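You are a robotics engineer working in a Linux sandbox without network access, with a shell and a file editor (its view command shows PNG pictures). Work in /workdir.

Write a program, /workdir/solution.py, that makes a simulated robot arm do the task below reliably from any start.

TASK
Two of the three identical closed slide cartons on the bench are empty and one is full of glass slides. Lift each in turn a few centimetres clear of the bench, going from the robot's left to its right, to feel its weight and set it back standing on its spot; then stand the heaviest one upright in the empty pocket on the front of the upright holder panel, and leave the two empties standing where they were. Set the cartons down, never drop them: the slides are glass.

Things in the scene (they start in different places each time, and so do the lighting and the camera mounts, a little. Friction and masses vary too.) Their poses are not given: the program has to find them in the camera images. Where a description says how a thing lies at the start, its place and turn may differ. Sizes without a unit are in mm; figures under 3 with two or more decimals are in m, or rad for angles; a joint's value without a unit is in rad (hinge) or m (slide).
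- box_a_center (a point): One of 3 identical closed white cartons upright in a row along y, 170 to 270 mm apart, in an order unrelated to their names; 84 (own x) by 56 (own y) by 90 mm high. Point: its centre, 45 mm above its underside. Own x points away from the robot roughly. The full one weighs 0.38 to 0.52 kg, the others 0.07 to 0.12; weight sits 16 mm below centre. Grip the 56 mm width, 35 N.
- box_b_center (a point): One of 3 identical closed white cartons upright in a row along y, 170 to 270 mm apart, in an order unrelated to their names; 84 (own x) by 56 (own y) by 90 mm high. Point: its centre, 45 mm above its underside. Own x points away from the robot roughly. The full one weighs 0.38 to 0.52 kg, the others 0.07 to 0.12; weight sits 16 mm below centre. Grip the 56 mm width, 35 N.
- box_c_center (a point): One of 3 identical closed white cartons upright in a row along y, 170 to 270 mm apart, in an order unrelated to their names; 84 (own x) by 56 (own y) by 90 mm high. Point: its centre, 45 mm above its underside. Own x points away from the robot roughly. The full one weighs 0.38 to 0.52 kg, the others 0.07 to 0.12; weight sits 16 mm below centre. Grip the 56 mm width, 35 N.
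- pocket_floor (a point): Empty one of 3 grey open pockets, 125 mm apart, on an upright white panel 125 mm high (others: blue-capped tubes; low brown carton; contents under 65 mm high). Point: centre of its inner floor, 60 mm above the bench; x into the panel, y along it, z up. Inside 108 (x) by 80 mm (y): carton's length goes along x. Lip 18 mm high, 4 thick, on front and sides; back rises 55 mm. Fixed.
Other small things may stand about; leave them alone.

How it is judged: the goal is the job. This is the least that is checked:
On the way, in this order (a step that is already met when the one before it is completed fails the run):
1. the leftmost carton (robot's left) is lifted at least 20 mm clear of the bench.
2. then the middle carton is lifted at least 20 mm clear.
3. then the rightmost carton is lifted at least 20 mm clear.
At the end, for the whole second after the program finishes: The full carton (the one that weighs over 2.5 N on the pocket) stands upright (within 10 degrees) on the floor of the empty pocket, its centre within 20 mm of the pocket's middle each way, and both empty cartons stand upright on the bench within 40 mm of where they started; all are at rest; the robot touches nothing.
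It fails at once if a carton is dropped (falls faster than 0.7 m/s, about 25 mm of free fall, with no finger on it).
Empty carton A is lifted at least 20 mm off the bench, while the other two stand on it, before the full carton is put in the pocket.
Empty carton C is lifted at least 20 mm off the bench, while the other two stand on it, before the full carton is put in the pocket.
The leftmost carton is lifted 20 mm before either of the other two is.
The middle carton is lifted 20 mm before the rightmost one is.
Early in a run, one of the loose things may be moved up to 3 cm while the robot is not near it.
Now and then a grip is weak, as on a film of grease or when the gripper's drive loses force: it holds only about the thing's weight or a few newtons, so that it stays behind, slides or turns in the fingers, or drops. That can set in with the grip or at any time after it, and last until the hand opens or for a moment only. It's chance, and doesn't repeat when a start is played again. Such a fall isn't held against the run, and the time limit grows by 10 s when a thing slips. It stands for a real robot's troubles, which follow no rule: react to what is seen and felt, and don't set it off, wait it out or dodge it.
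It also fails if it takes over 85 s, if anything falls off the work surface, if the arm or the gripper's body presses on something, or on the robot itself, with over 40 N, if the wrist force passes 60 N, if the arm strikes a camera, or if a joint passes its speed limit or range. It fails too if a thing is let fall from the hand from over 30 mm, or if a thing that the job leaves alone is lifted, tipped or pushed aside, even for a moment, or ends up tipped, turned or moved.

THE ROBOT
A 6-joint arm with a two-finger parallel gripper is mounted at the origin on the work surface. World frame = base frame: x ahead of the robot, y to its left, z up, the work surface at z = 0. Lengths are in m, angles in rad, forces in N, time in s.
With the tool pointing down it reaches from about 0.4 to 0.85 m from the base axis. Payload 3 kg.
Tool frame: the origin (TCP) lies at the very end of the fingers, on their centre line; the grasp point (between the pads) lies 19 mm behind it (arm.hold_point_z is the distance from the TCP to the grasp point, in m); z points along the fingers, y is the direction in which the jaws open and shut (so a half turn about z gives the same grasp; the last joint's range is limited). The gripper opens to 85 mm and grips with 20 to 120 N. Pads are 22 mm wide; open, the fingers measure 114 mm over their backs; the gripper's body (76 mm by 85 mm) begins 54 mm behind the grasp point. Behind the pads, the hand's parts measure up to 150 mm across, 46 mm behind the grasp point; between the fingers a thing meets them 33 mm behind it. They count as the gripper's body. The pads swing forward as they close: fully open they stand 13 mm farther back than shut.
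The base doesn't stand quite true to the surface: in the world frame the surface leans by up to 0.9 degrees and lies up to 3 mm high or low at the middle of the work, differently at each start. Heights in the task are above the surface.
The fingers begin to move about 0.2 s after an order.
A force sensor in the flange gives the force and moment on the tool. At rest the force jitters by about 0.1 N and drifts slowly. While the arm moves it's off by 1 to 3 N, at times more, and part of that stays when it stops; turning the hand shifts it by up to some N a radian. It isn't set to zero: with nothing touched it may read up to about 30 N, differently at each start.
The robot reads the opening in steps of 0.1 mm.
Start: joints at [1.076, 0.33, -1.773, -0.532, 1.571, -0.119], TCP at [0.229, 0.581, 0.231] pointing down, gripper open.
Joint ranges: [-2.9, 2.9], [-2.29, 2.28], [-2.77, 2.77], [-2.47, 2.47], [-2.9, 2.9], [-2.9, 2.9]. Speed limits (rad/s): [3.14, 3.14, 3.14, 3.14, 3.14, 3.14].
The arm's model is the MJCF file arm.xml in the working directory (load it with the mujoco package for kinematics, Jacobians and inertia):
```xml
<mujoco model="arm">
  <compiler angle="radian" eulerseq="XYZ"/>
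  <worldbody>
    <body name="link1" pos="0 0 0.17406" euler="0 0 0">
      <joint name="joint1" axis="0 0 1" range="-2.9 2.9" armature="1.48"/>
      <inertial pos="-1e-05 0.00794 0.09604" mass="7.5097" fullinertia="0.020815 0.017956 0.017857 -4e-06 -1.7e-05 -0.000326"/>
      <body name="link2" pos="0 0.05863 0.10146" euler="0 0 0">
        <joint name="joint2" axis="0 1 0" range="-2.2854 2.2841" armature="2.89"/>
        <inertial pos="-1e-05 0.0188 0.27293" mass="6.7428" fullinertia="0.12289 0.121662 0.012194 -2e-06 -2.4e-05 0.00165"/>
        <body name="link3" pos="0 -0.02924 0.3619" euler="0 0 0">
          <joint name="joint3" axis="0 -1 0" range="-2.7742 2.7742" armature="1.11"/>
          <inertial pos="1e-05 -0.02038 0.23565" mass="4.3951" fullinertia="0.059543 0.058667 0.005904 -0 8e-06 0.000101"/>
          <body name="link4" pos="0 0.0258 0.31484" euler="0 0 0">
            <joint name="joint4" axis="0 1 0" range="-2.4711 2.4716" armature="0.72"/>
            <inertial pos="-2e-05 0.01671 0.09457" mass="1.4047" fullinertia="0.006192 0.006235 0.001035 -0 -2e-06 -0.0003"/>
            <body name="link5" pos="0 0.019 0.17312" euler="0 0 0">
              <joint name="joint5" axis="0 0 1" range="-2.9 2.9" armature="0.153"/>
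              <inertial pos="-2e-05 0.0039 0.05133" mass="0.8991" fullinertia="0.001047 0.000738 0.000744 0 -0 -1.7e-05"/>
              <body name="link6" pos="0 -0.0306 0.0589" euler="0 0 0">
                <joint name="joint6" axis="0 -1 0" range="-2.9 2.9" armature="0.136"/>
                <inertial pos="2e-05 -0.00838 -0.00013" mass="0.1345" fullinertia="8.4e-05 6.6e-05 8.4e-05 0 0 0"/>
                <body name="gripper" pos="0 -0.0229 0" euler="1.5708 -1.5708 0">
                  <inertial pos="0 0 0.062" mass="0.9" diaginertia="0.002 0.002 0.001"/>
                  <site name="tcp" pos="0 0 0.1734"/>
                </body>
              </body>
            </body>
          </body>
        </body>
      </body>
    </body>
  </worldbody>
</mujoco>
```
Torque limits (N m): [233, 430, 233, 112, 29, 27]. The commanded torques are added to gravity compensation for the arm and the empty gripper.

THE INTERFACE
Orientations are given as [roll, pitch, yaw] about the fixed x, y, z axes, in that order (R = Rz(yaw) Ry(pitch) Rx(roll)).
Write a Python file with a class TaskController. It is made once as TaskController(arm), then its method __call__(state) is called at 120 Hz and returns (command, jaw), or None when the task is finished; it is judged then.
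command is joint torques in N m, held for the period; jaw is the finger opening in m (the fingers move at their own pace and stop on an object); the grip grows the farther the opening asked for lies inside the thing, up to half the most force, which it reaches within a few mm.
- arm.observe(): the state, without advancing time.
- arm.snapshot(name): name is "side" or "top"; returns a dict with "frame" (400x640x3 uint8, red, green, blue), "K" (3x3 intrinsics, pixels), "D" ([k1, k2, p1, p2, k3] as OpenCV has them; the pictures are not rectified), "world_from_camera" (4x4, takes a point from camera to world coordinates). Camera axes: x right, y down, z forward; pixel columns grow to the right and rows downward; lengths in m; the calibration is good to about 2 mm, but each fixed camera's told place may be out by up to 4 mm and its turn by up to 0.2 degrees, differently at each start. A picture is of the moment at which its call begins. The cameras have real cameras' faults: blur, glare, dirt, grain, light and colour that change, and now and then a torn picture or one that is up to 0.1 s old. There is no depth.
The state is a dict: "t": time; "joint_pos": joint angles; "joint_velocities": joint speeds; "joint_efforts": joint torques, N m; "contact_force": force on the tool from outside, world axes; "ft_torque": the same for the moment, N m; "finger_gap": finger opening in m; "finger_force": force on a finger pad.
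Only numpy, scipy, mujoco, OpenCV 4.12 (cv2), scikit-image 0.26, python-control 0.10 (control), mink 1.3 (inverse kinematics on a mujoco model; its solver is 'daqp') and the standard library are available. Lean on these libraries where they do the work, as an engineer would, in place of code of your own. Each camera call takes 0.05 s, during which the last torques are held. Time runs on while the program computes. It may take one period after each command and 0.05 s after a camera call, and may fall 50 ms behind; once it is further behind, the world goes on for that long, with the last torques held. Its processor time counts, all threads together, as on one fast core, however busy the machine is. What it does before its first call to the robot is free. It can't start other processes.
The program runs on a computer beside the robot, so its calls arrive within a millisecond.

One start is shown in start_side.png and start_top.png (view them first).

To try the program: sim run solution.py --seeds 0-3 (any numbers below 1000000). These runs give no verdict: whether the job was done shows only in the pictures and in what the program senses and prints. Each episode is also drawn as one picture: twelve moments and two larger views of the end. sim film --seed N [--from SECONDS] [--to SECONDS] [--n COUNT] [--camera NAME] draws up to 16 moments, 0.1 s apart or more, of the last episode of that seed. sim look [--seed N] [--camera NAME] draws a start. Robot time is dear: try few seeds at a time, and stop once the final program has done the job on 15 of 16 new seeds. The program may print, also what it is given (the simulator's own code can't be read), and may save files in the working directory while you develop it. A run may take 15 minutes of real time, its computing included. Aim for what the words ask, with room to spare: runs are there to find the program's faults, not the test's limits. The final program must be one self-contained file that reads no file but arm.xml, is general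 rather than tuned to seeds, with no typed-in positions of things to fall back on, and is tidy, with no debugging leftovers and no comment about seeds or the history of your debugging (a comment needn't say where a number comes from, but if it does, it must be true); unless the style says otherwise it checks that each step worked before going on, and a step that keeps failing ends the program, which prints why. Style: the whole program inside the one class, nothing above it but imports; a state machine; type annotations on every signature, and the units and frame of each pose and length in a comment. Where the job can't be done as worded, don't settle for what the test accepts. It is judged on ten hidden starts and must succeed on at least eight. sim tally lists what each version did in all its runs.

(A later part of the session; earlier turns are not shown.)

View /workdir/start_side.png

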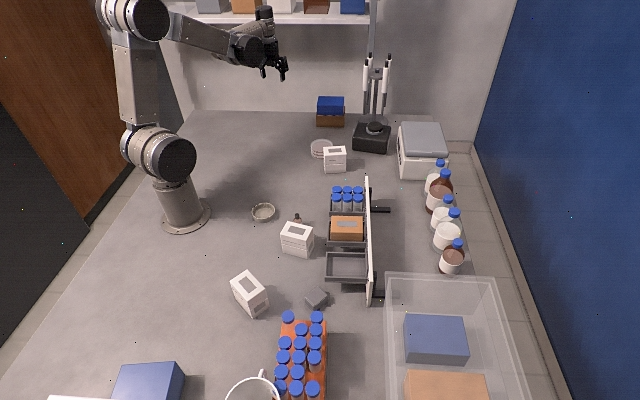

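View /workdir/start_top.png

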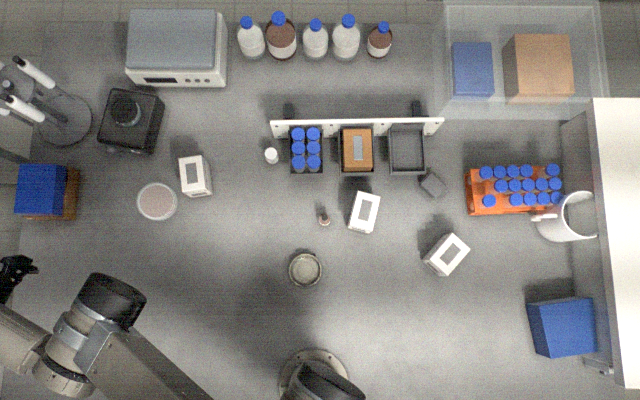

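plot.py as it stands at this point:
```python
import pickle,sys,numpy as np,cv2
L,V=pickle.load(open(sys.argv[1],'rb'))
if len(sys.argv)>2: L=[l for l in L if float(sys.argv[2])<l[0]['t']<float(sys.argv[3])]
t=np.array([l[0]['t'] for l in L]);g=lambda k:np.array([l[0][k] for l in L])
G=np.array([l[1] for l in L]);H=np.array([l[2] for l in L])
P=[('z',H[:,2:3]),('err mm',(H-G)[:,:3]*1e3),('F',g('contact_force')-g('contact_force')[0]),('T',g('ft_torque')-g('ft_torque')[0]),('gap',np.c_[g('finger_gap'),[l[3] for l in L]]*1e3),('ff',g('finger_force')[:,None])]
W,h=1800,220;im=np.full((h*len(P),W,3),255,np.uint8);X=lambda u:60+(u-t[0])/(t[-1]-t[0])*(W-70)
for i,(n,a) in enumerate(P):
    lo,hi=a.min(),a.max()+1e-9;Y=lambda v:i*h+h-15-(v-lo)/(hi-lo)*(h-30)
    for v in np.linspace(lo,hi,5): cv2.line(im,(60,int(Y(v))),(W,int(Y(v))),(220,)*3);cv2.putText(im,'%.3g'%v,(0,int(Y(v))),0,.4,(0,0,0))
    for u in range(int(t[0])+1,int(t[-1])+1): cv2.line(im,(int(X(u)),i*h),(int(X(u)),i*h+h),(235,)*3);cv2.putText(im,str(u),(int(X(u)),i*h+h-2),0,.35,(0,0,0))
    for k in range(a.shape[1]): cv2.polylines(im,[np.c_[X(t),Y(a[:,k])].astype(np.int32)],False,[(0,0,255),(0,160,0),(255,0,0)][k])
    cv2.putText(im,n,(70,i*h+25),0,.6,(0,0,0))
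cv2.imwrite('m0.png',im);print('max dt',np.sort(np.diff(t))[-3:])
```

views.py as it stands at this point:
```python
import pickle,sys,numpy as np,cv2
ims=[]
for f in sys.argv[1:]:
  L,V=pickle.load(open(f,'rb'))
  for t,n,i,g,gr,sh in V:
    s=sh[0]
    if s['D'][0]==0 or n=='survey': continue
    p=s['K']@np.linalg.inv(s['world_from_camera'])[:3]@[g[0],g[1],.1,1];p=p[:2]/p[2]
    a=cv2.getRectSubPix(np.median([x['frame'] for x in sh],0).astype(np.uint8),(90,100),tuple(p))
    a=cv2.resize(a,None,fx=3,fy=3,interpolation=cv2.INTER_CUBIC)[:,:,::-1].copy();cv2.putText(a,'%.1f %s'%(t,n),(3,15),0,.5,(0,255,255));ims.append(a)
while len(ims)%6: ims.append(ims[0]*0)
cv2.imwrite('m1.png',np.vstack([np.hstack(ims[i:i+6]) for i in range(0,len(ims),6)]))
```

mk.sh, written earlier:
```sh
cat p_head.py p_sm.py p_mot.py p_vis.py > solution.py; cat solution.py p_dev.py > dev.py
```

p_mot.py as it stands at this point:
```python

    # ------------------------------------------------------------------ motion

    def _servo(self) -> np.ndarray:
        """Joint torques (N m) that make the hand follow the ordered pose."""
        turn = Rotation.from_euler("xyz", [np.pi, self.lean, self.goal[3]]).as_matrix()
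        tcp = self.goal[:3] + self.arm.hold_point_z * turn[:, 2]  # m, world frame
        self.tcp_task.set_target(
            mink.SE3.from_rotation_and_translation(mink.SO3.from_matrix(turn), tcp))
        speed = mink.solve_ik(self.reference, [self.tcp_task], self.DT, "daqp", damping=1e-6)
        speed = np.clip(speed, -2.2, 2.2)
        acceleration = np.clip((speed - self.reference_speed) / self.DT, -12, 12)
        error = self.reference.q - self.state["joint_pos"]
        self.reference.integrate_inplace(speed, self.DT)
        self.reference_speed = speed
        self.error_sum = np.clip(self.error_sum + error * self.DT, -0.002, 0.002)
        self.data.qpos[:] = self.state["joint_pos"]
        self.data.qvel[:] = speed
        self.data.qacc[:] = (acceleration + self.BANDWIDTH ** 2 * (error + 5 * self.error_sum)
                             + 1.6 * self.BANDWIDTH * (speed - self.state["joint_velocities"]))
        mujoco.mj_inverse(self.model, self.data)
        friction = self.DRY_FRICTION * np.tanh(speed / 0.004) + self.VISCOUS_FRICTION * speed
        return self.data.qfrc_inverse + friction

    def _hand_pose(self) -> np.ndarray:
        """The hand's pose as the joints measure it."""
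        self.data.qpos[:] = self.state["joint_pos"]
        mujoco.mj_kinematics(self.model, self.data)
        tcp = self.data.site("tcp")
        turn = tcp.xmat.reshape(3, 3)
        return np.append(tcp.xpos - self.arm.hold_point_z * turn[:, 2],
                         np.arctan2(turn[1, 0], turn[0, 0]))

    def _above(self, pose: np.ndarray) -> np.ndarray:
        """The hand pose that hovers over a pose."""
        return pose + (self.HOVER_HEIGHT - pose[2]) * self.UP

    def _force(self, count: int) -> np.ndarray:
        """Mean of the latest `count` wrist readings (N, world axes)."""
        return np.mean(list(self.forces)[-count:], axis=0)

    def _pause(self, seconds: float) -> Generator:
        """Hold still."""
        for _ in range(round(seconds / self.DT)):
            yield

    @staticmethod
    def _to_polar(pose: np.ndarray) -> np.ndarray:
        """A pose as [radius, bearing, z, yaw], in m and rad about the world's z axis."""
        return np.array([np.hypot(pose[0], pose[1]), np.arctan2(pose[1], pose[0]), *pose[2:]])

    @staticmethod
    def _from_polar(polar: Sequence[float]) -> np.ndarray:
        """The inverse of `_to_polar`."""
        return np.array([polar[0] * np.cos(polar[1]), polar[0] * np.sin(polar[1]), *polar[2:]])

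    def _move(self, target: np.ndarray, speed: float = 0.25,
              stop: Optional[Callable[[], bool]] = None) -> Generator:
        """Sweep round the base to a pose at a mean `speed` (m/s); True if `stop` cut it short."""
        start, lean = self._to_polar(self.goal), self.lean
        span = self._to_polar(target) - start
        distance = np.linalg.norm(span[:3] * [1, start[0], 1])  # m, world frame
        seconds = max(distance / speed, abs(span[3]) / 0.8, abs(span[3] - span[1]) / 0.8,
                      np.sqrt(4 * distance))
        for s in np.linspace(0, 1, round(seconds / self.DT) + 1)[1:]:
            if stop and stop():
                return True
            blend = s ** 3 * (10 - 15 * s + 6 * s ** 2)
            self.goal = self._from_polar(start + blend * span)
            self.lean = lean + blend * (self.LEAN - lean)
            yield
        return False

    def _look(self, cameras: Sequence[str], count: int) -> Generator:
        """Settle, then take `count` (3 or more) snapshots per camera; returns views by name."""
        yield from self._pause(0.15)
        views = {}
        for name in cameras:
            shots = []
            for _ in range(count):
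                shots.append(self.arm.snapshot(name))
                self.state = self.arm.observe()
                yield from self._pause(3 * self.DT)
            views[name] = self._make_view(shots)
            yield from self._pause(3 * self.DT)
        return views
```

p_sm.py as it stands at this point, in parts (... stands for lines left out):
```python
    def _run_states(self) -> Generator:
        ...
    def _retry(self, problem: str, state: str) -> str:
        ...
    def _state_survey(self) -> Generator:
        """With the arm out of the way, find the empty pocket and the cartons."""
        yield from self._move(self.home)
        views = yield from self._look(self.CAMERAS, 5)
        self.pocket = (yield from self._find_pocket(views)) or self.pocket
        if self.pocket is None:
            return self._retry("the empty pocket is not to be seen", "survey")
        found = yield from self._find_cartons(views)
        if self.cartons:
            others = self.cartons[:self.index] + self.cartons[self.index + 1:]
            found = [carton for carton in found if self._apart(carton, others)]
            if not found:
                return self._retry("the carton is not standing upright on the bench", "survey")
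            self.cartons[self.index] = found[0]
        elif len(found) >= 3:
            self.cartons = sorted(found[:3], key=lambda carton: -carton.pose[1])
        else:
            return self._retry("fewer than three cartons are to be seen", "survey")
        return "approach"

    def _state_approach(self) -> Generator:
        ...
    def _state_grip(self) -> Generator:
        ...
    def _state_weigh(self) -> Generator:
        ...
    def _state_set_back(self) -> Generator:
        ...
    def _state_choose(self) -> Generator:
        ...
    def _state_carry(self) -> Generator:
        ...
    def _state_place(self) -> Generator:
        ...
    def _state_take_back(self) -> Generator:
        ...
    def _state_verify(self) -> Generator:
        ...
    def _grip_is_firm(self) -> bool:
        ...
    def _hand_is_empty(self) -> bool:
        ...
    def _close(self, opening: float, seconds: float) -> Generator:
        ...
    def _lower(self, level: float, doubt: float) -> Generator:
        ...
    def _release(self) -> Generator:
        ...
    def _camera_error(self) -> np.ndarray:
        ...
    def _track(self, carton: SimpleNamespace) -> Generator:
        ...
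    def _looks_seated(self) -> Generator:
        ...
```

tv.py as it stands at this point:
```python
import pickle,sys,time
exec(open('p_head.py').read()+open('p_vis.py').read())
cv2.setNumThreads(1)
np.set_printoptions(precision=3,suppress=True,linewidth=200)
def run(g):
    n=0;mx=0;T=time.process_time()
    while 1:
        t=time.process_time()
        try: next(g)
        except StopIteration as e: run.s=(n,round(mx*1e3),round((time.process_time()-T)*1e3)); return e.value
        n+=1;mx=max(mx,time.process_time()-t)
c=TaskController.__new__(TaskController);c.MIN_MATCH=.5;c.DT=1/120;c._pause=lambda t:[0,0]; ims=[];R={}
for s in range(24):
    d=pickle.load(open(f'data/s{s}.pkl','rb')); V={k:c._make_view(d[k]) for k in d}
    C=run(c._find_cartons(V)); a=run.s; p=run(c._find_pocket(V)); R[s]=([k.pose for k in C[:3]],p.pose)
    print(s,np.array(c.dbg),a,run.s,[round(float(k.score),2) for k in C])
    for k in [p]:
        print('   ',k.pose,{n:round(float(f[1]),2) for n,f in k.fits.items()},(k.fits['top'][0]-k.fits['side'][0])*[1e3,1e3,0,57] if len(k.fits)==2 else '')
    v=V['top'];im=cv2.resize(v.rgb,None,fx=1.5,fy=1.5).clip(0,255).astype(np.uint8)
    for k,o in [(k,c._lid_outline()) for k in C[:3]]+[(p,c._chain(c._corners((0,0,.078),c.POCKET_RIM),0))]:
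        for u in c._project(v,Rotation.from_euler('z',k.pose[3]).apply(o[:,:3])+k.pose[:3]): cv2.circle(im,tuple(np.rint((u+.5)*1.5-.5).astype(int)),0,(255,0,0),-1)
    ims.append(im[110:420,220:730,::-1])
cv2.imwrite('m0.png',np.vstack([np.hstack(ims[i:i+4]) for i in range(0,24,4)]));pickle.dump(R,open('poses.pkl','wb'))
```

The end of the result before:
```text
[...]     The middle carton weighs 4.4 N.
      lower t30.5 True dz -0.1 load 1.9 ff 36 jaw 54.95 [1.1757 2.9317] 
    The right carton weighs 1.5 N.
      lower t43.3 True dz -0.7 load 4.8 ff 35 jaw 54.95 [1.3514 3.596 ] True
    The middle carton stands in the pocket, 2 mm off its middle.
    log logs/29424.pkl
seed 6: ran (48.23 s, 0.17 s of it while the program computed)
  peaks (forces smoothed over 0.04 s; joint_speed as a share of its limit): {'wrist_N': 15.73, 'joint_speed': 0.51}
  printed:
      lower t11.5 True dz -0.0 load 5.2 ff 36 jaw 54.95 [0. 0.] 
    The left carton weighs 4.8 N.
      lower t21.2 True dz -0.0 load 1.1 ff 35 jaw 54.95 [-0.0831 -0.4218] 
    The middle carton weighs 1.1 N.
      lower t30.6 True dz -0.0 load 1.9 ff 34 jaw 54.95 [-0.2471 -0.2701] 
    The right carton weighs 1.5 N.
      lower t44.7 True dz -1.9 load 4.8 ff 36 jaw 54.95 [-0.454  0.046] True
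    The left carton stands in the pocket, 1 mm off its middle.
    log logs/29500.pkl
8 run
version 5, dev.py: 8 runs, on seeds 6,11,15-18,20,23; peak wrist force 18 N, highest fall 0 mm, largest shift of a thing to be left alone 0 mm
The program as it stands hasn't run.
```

```bash
cd /workdir; python plot.py logs/28831.pkl 33 55; python views.py logs/28831.pkl
```

View /workdir/m0.png

View /workdir/m1.png

```text
max dt [0.0584 0.0584 0.0584]
```

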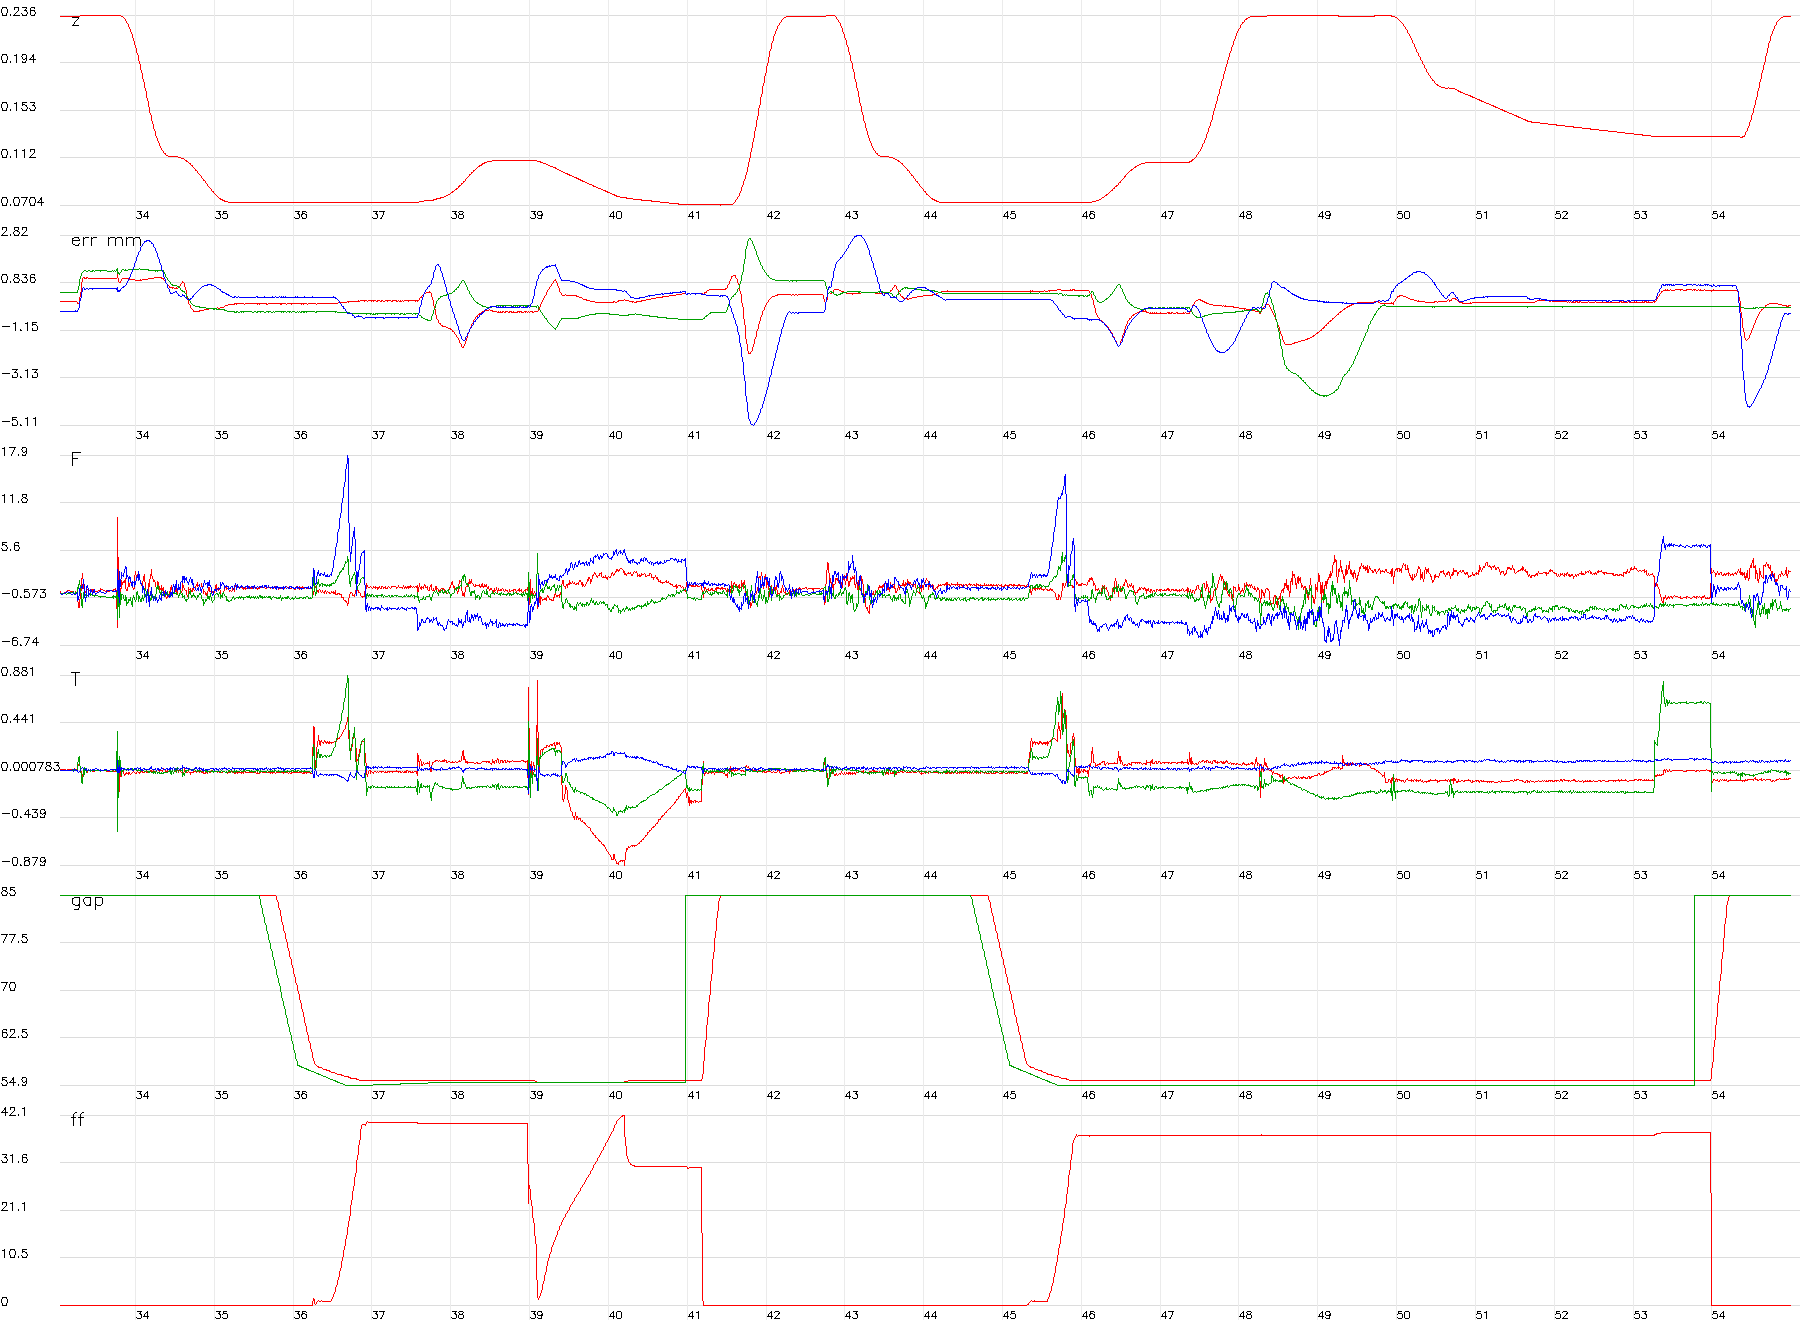

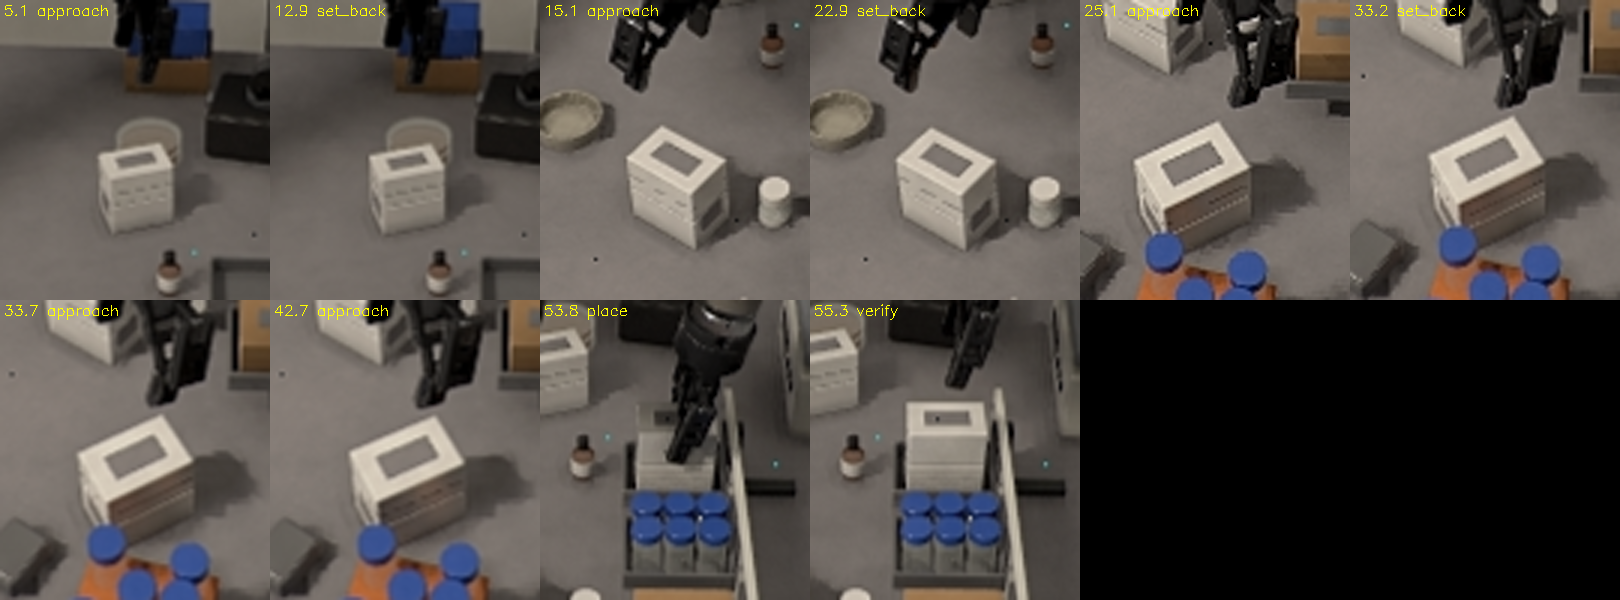

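```bash
cd /workdir; python - <<'E'
def sub(f,*ps):
    s=open(f).read()
    for a,b in ps:
        assert a in s,a
        s=s.replace(a,b)
    open(f,'w').write(s)
sub('p_mot.py',("np.sqrt(4 * distance))","np.sqrt(4 * distance), 0.2)"))
sub('p_sm.py',("            found = [carton for carton in found if self._apart(carton, others)]\n","""            least = min(carton.score for carton in self.cartons) / 2
            found = [c for c in found if c.score > least and self._apart(c, others)]
"""))
sub('tv.py',("C=run(c._find_cartons(V)); a=run.s; p=run(c._find_pocket(V))","p=run(c._find_pocket(V)); C=run(c._find_cartons(V))"),("print(s,np.array(c.dbg),a,run.s,","print(s,[k.pose for k in C[3:]],"),("for k in [p]:","for k in []:"))
E
sh mk.sh; OMP_NUM_THREADS=1 python tv.py
mkf(){ (cat dev.py; printf "\nD=TaskController\nclass TaskController(D):\n    hit=None\n"; cat) > $1; }
mkf f1.py <<'E'
    def __call__(s,st):
        r=super().__call__(st)
        if s.hit is None and s.nm=='carry' and s.goal[2]>.125: s.hit=st['t']
        if r and s.hit and st['t']<s.hit+.4: return r[0],.057
        return r
E
mkf f2.py <<'E'
    def __call__(s,st):
        r=super().__call__(st)
        if s.hit is None and s.nm=='carry' and np.linalg.norm((s.goal-s.grasp)[:2])>.008: s.hit=st['t']
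        if r and s.hit and st['t']<s.hit+.4: return r[0],.057
        return r
E
mkf f3.py <<'E'
    def __call__(s,st):
        if s.hit is None and s.nm=='weigh': s.hit=1; s.pocket.pose[0]-=.018
        return super().__call__(st)
E
mkf f4.py <<'E'
    def _make_view(s,shots):
        if shots[0]['D'][0]!=0: shots=[dict(x,frame=x['frame']*0+255) for x in shots]
        return super()._make_view(shots)
E
for p in "1 12" "2 6" "3 13" "4 14"; do set -- $p; sim run f$1.py --seeds $2; done; sim tally | tail -5
```

```text
0 [] [0.64, 0.51, 0.49]
1 [array([ 0.598, -0.262,  0.   , -0.099])] [0.77, 0.65, 0.48, 0.07]
2 [] [0.76, 0.72, 0.65]
3 [] [0.76, 0.7, 0.6]
4 [] [0.79, 0.7, 0.62]
5 [] [0.38, 0.31, 0.21]
6 [] [0.75, 0.69, 0.6]
7 [] [0.75, 0.65, 0.51]
8 [] [0.73, 0.66, 0.63]
9 [] [0.31, 0.26, 0.25]
10 [] [0.66, 0.6, 0.51]
11 [] [0.25, 0.25, 0.12]
12 [] [0.69, 0.62, 0.57]
13 [] [0.61, 0.55, 0.55]
14 [] [0.68, 0.68, 0.54]
15 [] [0.71, 0.64, 0.6]
16 [array([ 0.733,  0.294,  0.   , -1.595])] [0.7, 0.69, 0.42, 0.07]
17 [] [0.68, 0.59, 0.56]
18 [] [0.44, 0.43, 0.25]
19 [] [0.82, 0.78, 0.7]
20 [] [0.74, 0.63, 0.62]
21 [] [0.78, 0.7, 0.66]
22 [] [0.86, 0.7, 0.58]
23 [] [0.73, 0.66, 0.62]
seed 12: ran (59.28 s, 0.16 s of it while the program computed)
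  peaks (forces smoothed over 0.04 s; joint_speed as a share of its limit): {'wrist_N': 20.17, 'joint_speed': 0.79}
  printed:
      lower t12.2 True dz 0.0 load 2.2 ff 33 jaw 54.95 [0. 0.] 
    The left carton weighs 1.5 N.
      lower t22.0 True dz -0.0 load 4.4 ff 34 jaw 54.95 [0.2745 0.5425] 
    The middle carton weighs 4.2 N.
      lower t30.8 True dz 4.5 load 1.6 ff 33 jaw 54.95 [0.1148 0.1546] 
    The right carton weighs 1.2 N.
      lower t39.0 True dz 97.6 load 4.7 ff 0 jaw 54.95 [-0.0435  0.0794] 
    40.1 s: the carton slipped in the fingers; trying again.
    42.6 s: the carton has left its spot; trying again.
    47.5 s: the carton is not standing upright on the bench; trying again.
    50.9 s: the carton is not standing upright on the bench; trying again.
    54.3 s: the carton is not standing upright on the bench; trying again.
    Giving up after 4 tries: the carton is not standing upright on the bench.
    log logs/10407.pkl
seed 12 drawn, picture: /workdir/pics/film_39_12.png
1 run
seed 6: stopped at 60.56 s: the program stopped with an error, or used up its computing time (60.56 s)
  peaks (forces smoothed over 0.04 s; joint_speed as a share of its limit): {'wrist_N': 20.17, 'joint_speed': 0.79}
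  printed:
    Traceback (most recent call last):
      File "/workdir/f2.py", line 730, in __call__
        r=super().__call__(st)
      File "/workdir/f2.py", line 723, in __call__
        n=f'logs/{os.getpid()}.pkl'; pickle.dump((s.L,s.V),open(n,'wb')); print('log',n)
                                     ~~~~~~~~~~~^^^^^^^^^^^^^^^^^^^^^^^^
    OSError: [Errno 27] File too large
      lower t11.9 True dz -0.0 load 5.5 ff 36 jaw 54.95 [0. 0.] 
    The left carton weighs 4.9 N.
      lower t21.6 True dz -0.0 load 1.4 ff 35 jaw 54.95 [-0.1225 -0.5919] 
    The middle carton weighs 1.2 N.
      lower t31.0 True dz -0.0 load 1.9 ff 34 jaw 54.95 [-0.2901 -0.4375] 
    The right carton weighs 1.6 N.
      lower t41.8 False dz 102.6 load 4.9 ff 0 jaw 54.95 [-0.3828 -0.2878] False
    45.6 s: the carton is not standing in the pocket; trying again.
    50.2 s: the carton is not standing upright on the bench; trying again.
    53.6 s: the carton is not standing upright on the bench; trying again.
    57.0 s: the carton is not standing upright on the bench; trying again.
    Giving up after 4 tries: the carton is not standing upright on the bench.
seed 6 drawn, picture: /workdir/pics/film_40_6.png
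1 run
seed 13: ran (80.47 s, 0.31 s of it while the program computed)
  peaks (forces smoothed over 0.04 s; joint_speed as a share of its limit): {'wrist_N': 20.18, 'joint_speed': 0.79}
  printed:
    7.8 s: the fingers met something on the way down; trying again.
      lower t21.2 True dz -0.0 load 1.6 ff 34 jaw 54.95 [0. 0.] 
    The left carton weighs 1.3 N.
      lower t30.5 True dz -0.1 load 5.2 ff 34 jaw 54.95 [ 0.6864 -2.1578] 
    The middle carton weighs 4.9 N.
      lower t39.8 True dz -0.0 load 1.9 ff 33 jaw 54.95 [ 1.1016 -1.7147] 
    The right carton weighs 1.4 N.
      lower t50.9 True dz 17.2 load 5.5 ff 34 jaw 54.95 [ 0.8031 -1.0749] False
      lower t56.4 True dz -0.1 load 5.5 ff 34 jaw 54.95 [ 0.8031 -1.0749] 
    57.7 s: the carton did not reach the pocket's floor; trying again.
      lower t76.8 True dz -0.1 load 5.4 ff 36 jaw 54.95 [ 0.8031 -1.0749] True
    The middle carton stands in the pocket, 1 mm off its middle.
    log logs/21613.pkl
seed 13 drawn, picture: /workdir/pics/film_41_13.png
1 run
seed 14: ran (66.4 s, 0.21 s of it while the program computed)
  peaks (forces smoothed over 0.04 s; joint_speed as a share of its limit): {'wrist_N': 20.17, 'joint_speed': 0.79}
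  printed:
      lower t15.0 True dz -0.0 load 1.1 ff 33 jaw 54.95 [0. 0.] 
    The left carton weighs 1.1 N.
      lower t29.4 True dz -0.0 load 1.5 ff 34 jaw 54.95 [-0.3145 -1.8369] 
    The middle carton weighs 1.0 N.
      lower t43.7 True dz -0.1 load 4.5 ff 36 jaw 54.95 [ 0.6686 -2.7074] 
    The right carton weighs 4.2 N.
      lower t61.1 True dz 0.3 load 4.4 ff 35 jaw 54.95 [ 0.656 -2.736] True
    The right carton stands in the pocket, 2 mm off its middle.
    log logs/26300.pkl
seed 14 drawn, picture: /workdir/pics/film_42_14.png
1 run
version 6, f1.py: 1 runs, on seeds 12; peak wrist force 20 N, highest fall 73 mm, largest shift of a thing to be left alone 36 mm
version 7, f2.py: 1 runs, on seeds 6; peak wrist force 20 N, highest fall 53 mm, largest shift of a thing to be left alone 0 mm
version 8, f3.py: 1 runs, on seeds 13; peak wrist force 20 N, highest fall 0 mm, largest shift of a thing to be left alone 0 mm
version 9, f4.py: 1 runs, on seeds 14; peak wrist force 20 N, highest fall 0 mm, largest shift of a thing to be left alone 0 mm
The program as it stands hasn't run.
```

```bash
cd /workdir; python plot.py logs/21613.pkl 3 10; sim film --seed 12 --from 38.4 --to 40.5 --n 12 --camera side;  sim film --seed 6 --from 40 --to 41.6 --n 12 --camera side; ls -t pics | head -3
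```

View /workdir/m0.png

View /workdir/pics/film_39_12.png

View /workdir/pics/film_40_6.png

```text
max dt [0.0584 0.0584 0.0584]
picture: /workdir/pics/part_0_12.png
picture: /workdir/pics/part_1_6.png
part_1_6.png
part_0_12.png
film_42_14.png
```

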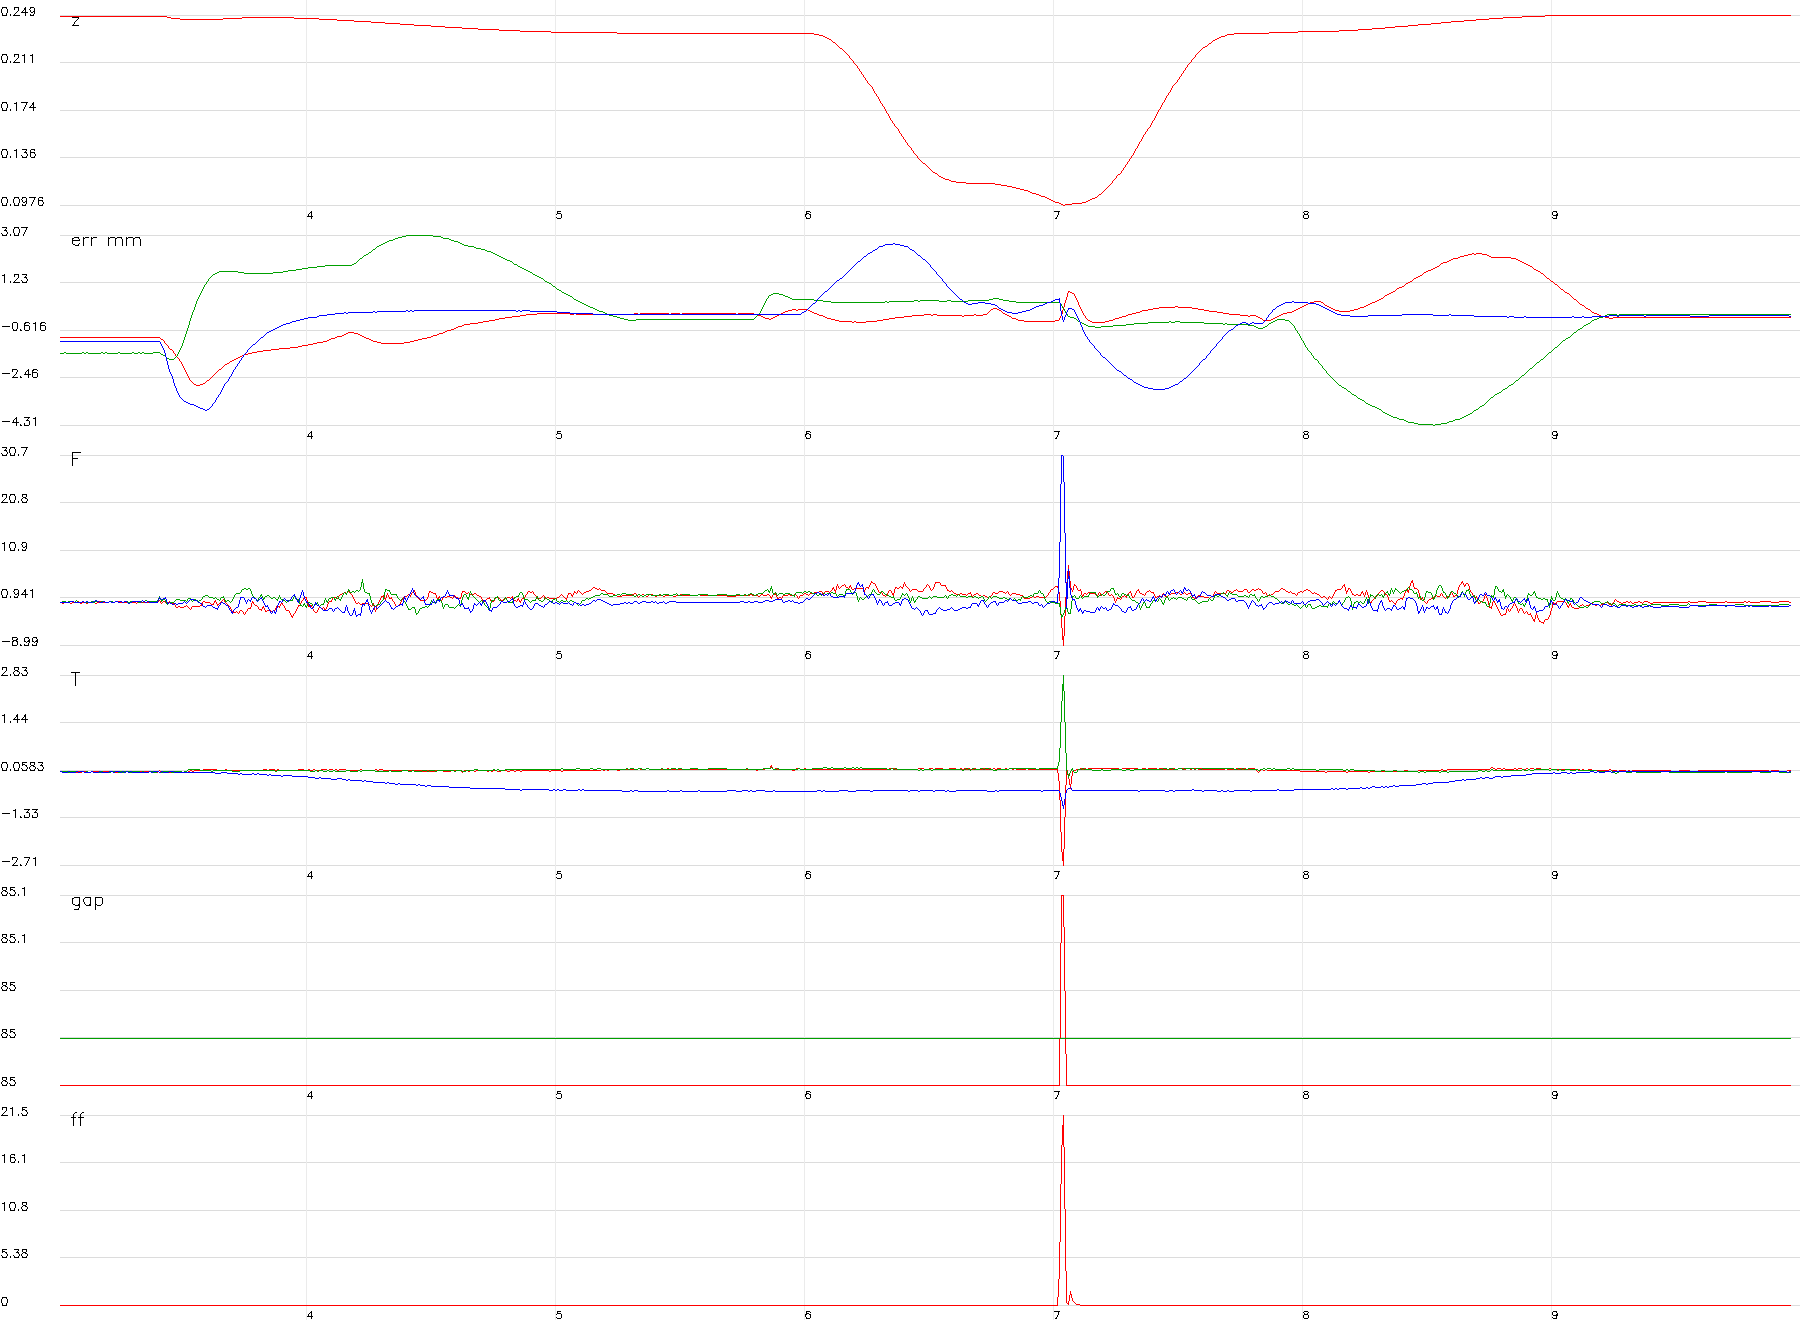

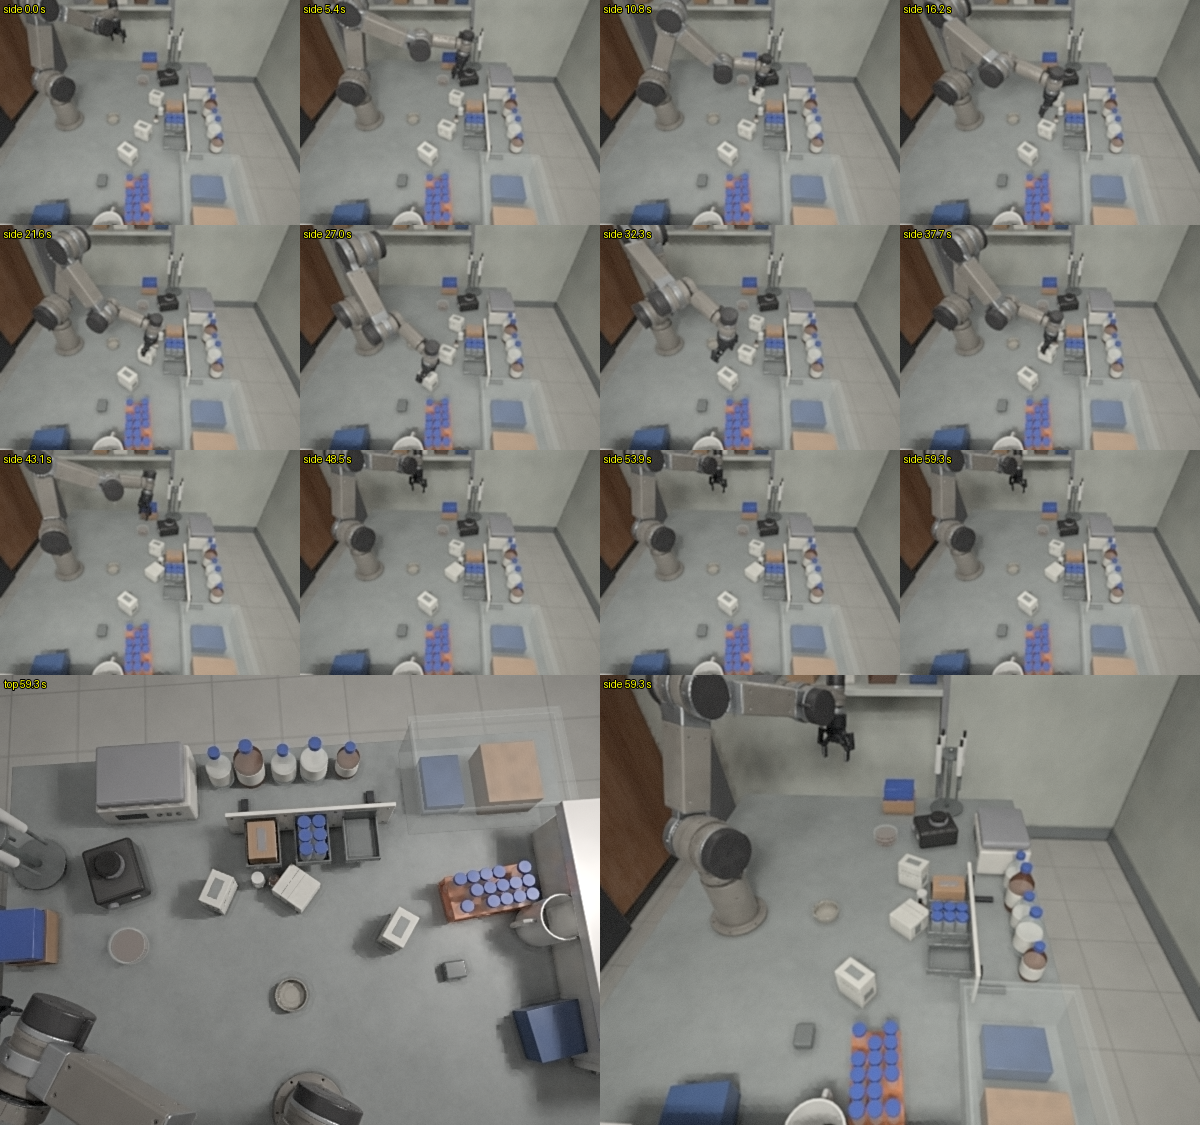

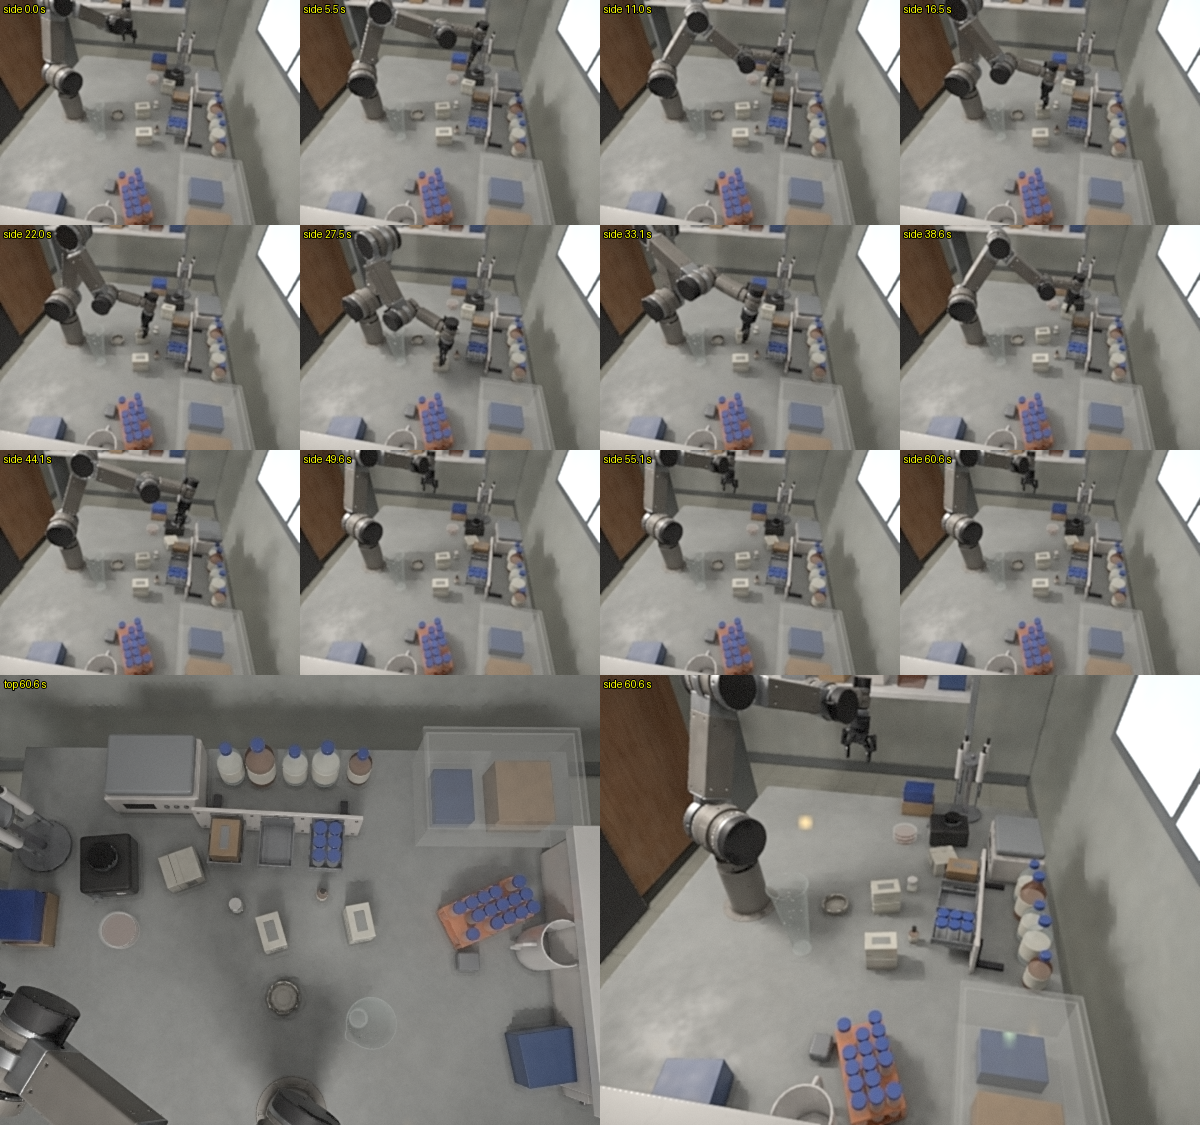

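```bash
cd /workdir; python views.py logs/21613.pkl; python - <<'E'
t=open('tv.py').read();exec(t[:t.index('for s in range(24)')])
L,V=pickle.load(open('logs/21613.pkl','rb'))
for t,n,i,g,gr,sh in V[:7]:
    v=c._make_view(sh);p=np.array([.39,.2,0,.3]);print(t,n,g,gr,run(c._fit(v,c._carton_outline(v,p),p,(.039,.039))))
E
```

View /workdir/m1.png

```text
0.725 survey [0.229 0.581 0.249 1.195] [0.229 0.581 0.249 1.195] (array([0.394, 0.197, 0.   , 0.31 ]), np.float64(0.7324938201364397))
1.125 survey [0.229 0.581 0.249 1.195] [0.229 0.581 0.249 1.195] (array([0.388, 0.201, 0.   , 0.29 ]), np.float64(0.7296968279667452))
5.7333 approach [0.391 0.196 0.235 0.3  ] [0.229 0.581 0.249 1.195] (array([0.388, 0.201, 0.   , 0.27 ]), np.float64(0.7285242023637676))
9.7833 survey [0.229 0.581 0.249 1.195] [0.391 0.196 0.075 0.28 ] (array([0.409, 0.177, 0.   , 0.33 ]), np.float64(0.7452265468246685))
10.1833 survey [0.229 0.581 0.249 1.195] [0.391 0.196 0.075 0.28 ] (array([0.403, 0.18 , 0.   , 0.27 ]), np.float64(0.7015620904761631))
14.875 approach [0.406 0.176 0.235 0.302] [0.391 0.196 0.075 0.28 ] (array([0.403, 0.18 , 0.   , 0.28 ]), np.float64(0.6996844283523858))
22.85 set_back [0.406 0.176 0.235 0.312] [0.406 0.176 0.075 0.312] (array([0.403, 0.183, 0.   , 0.31 ]), np.float64(0.7083617698099091))
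```

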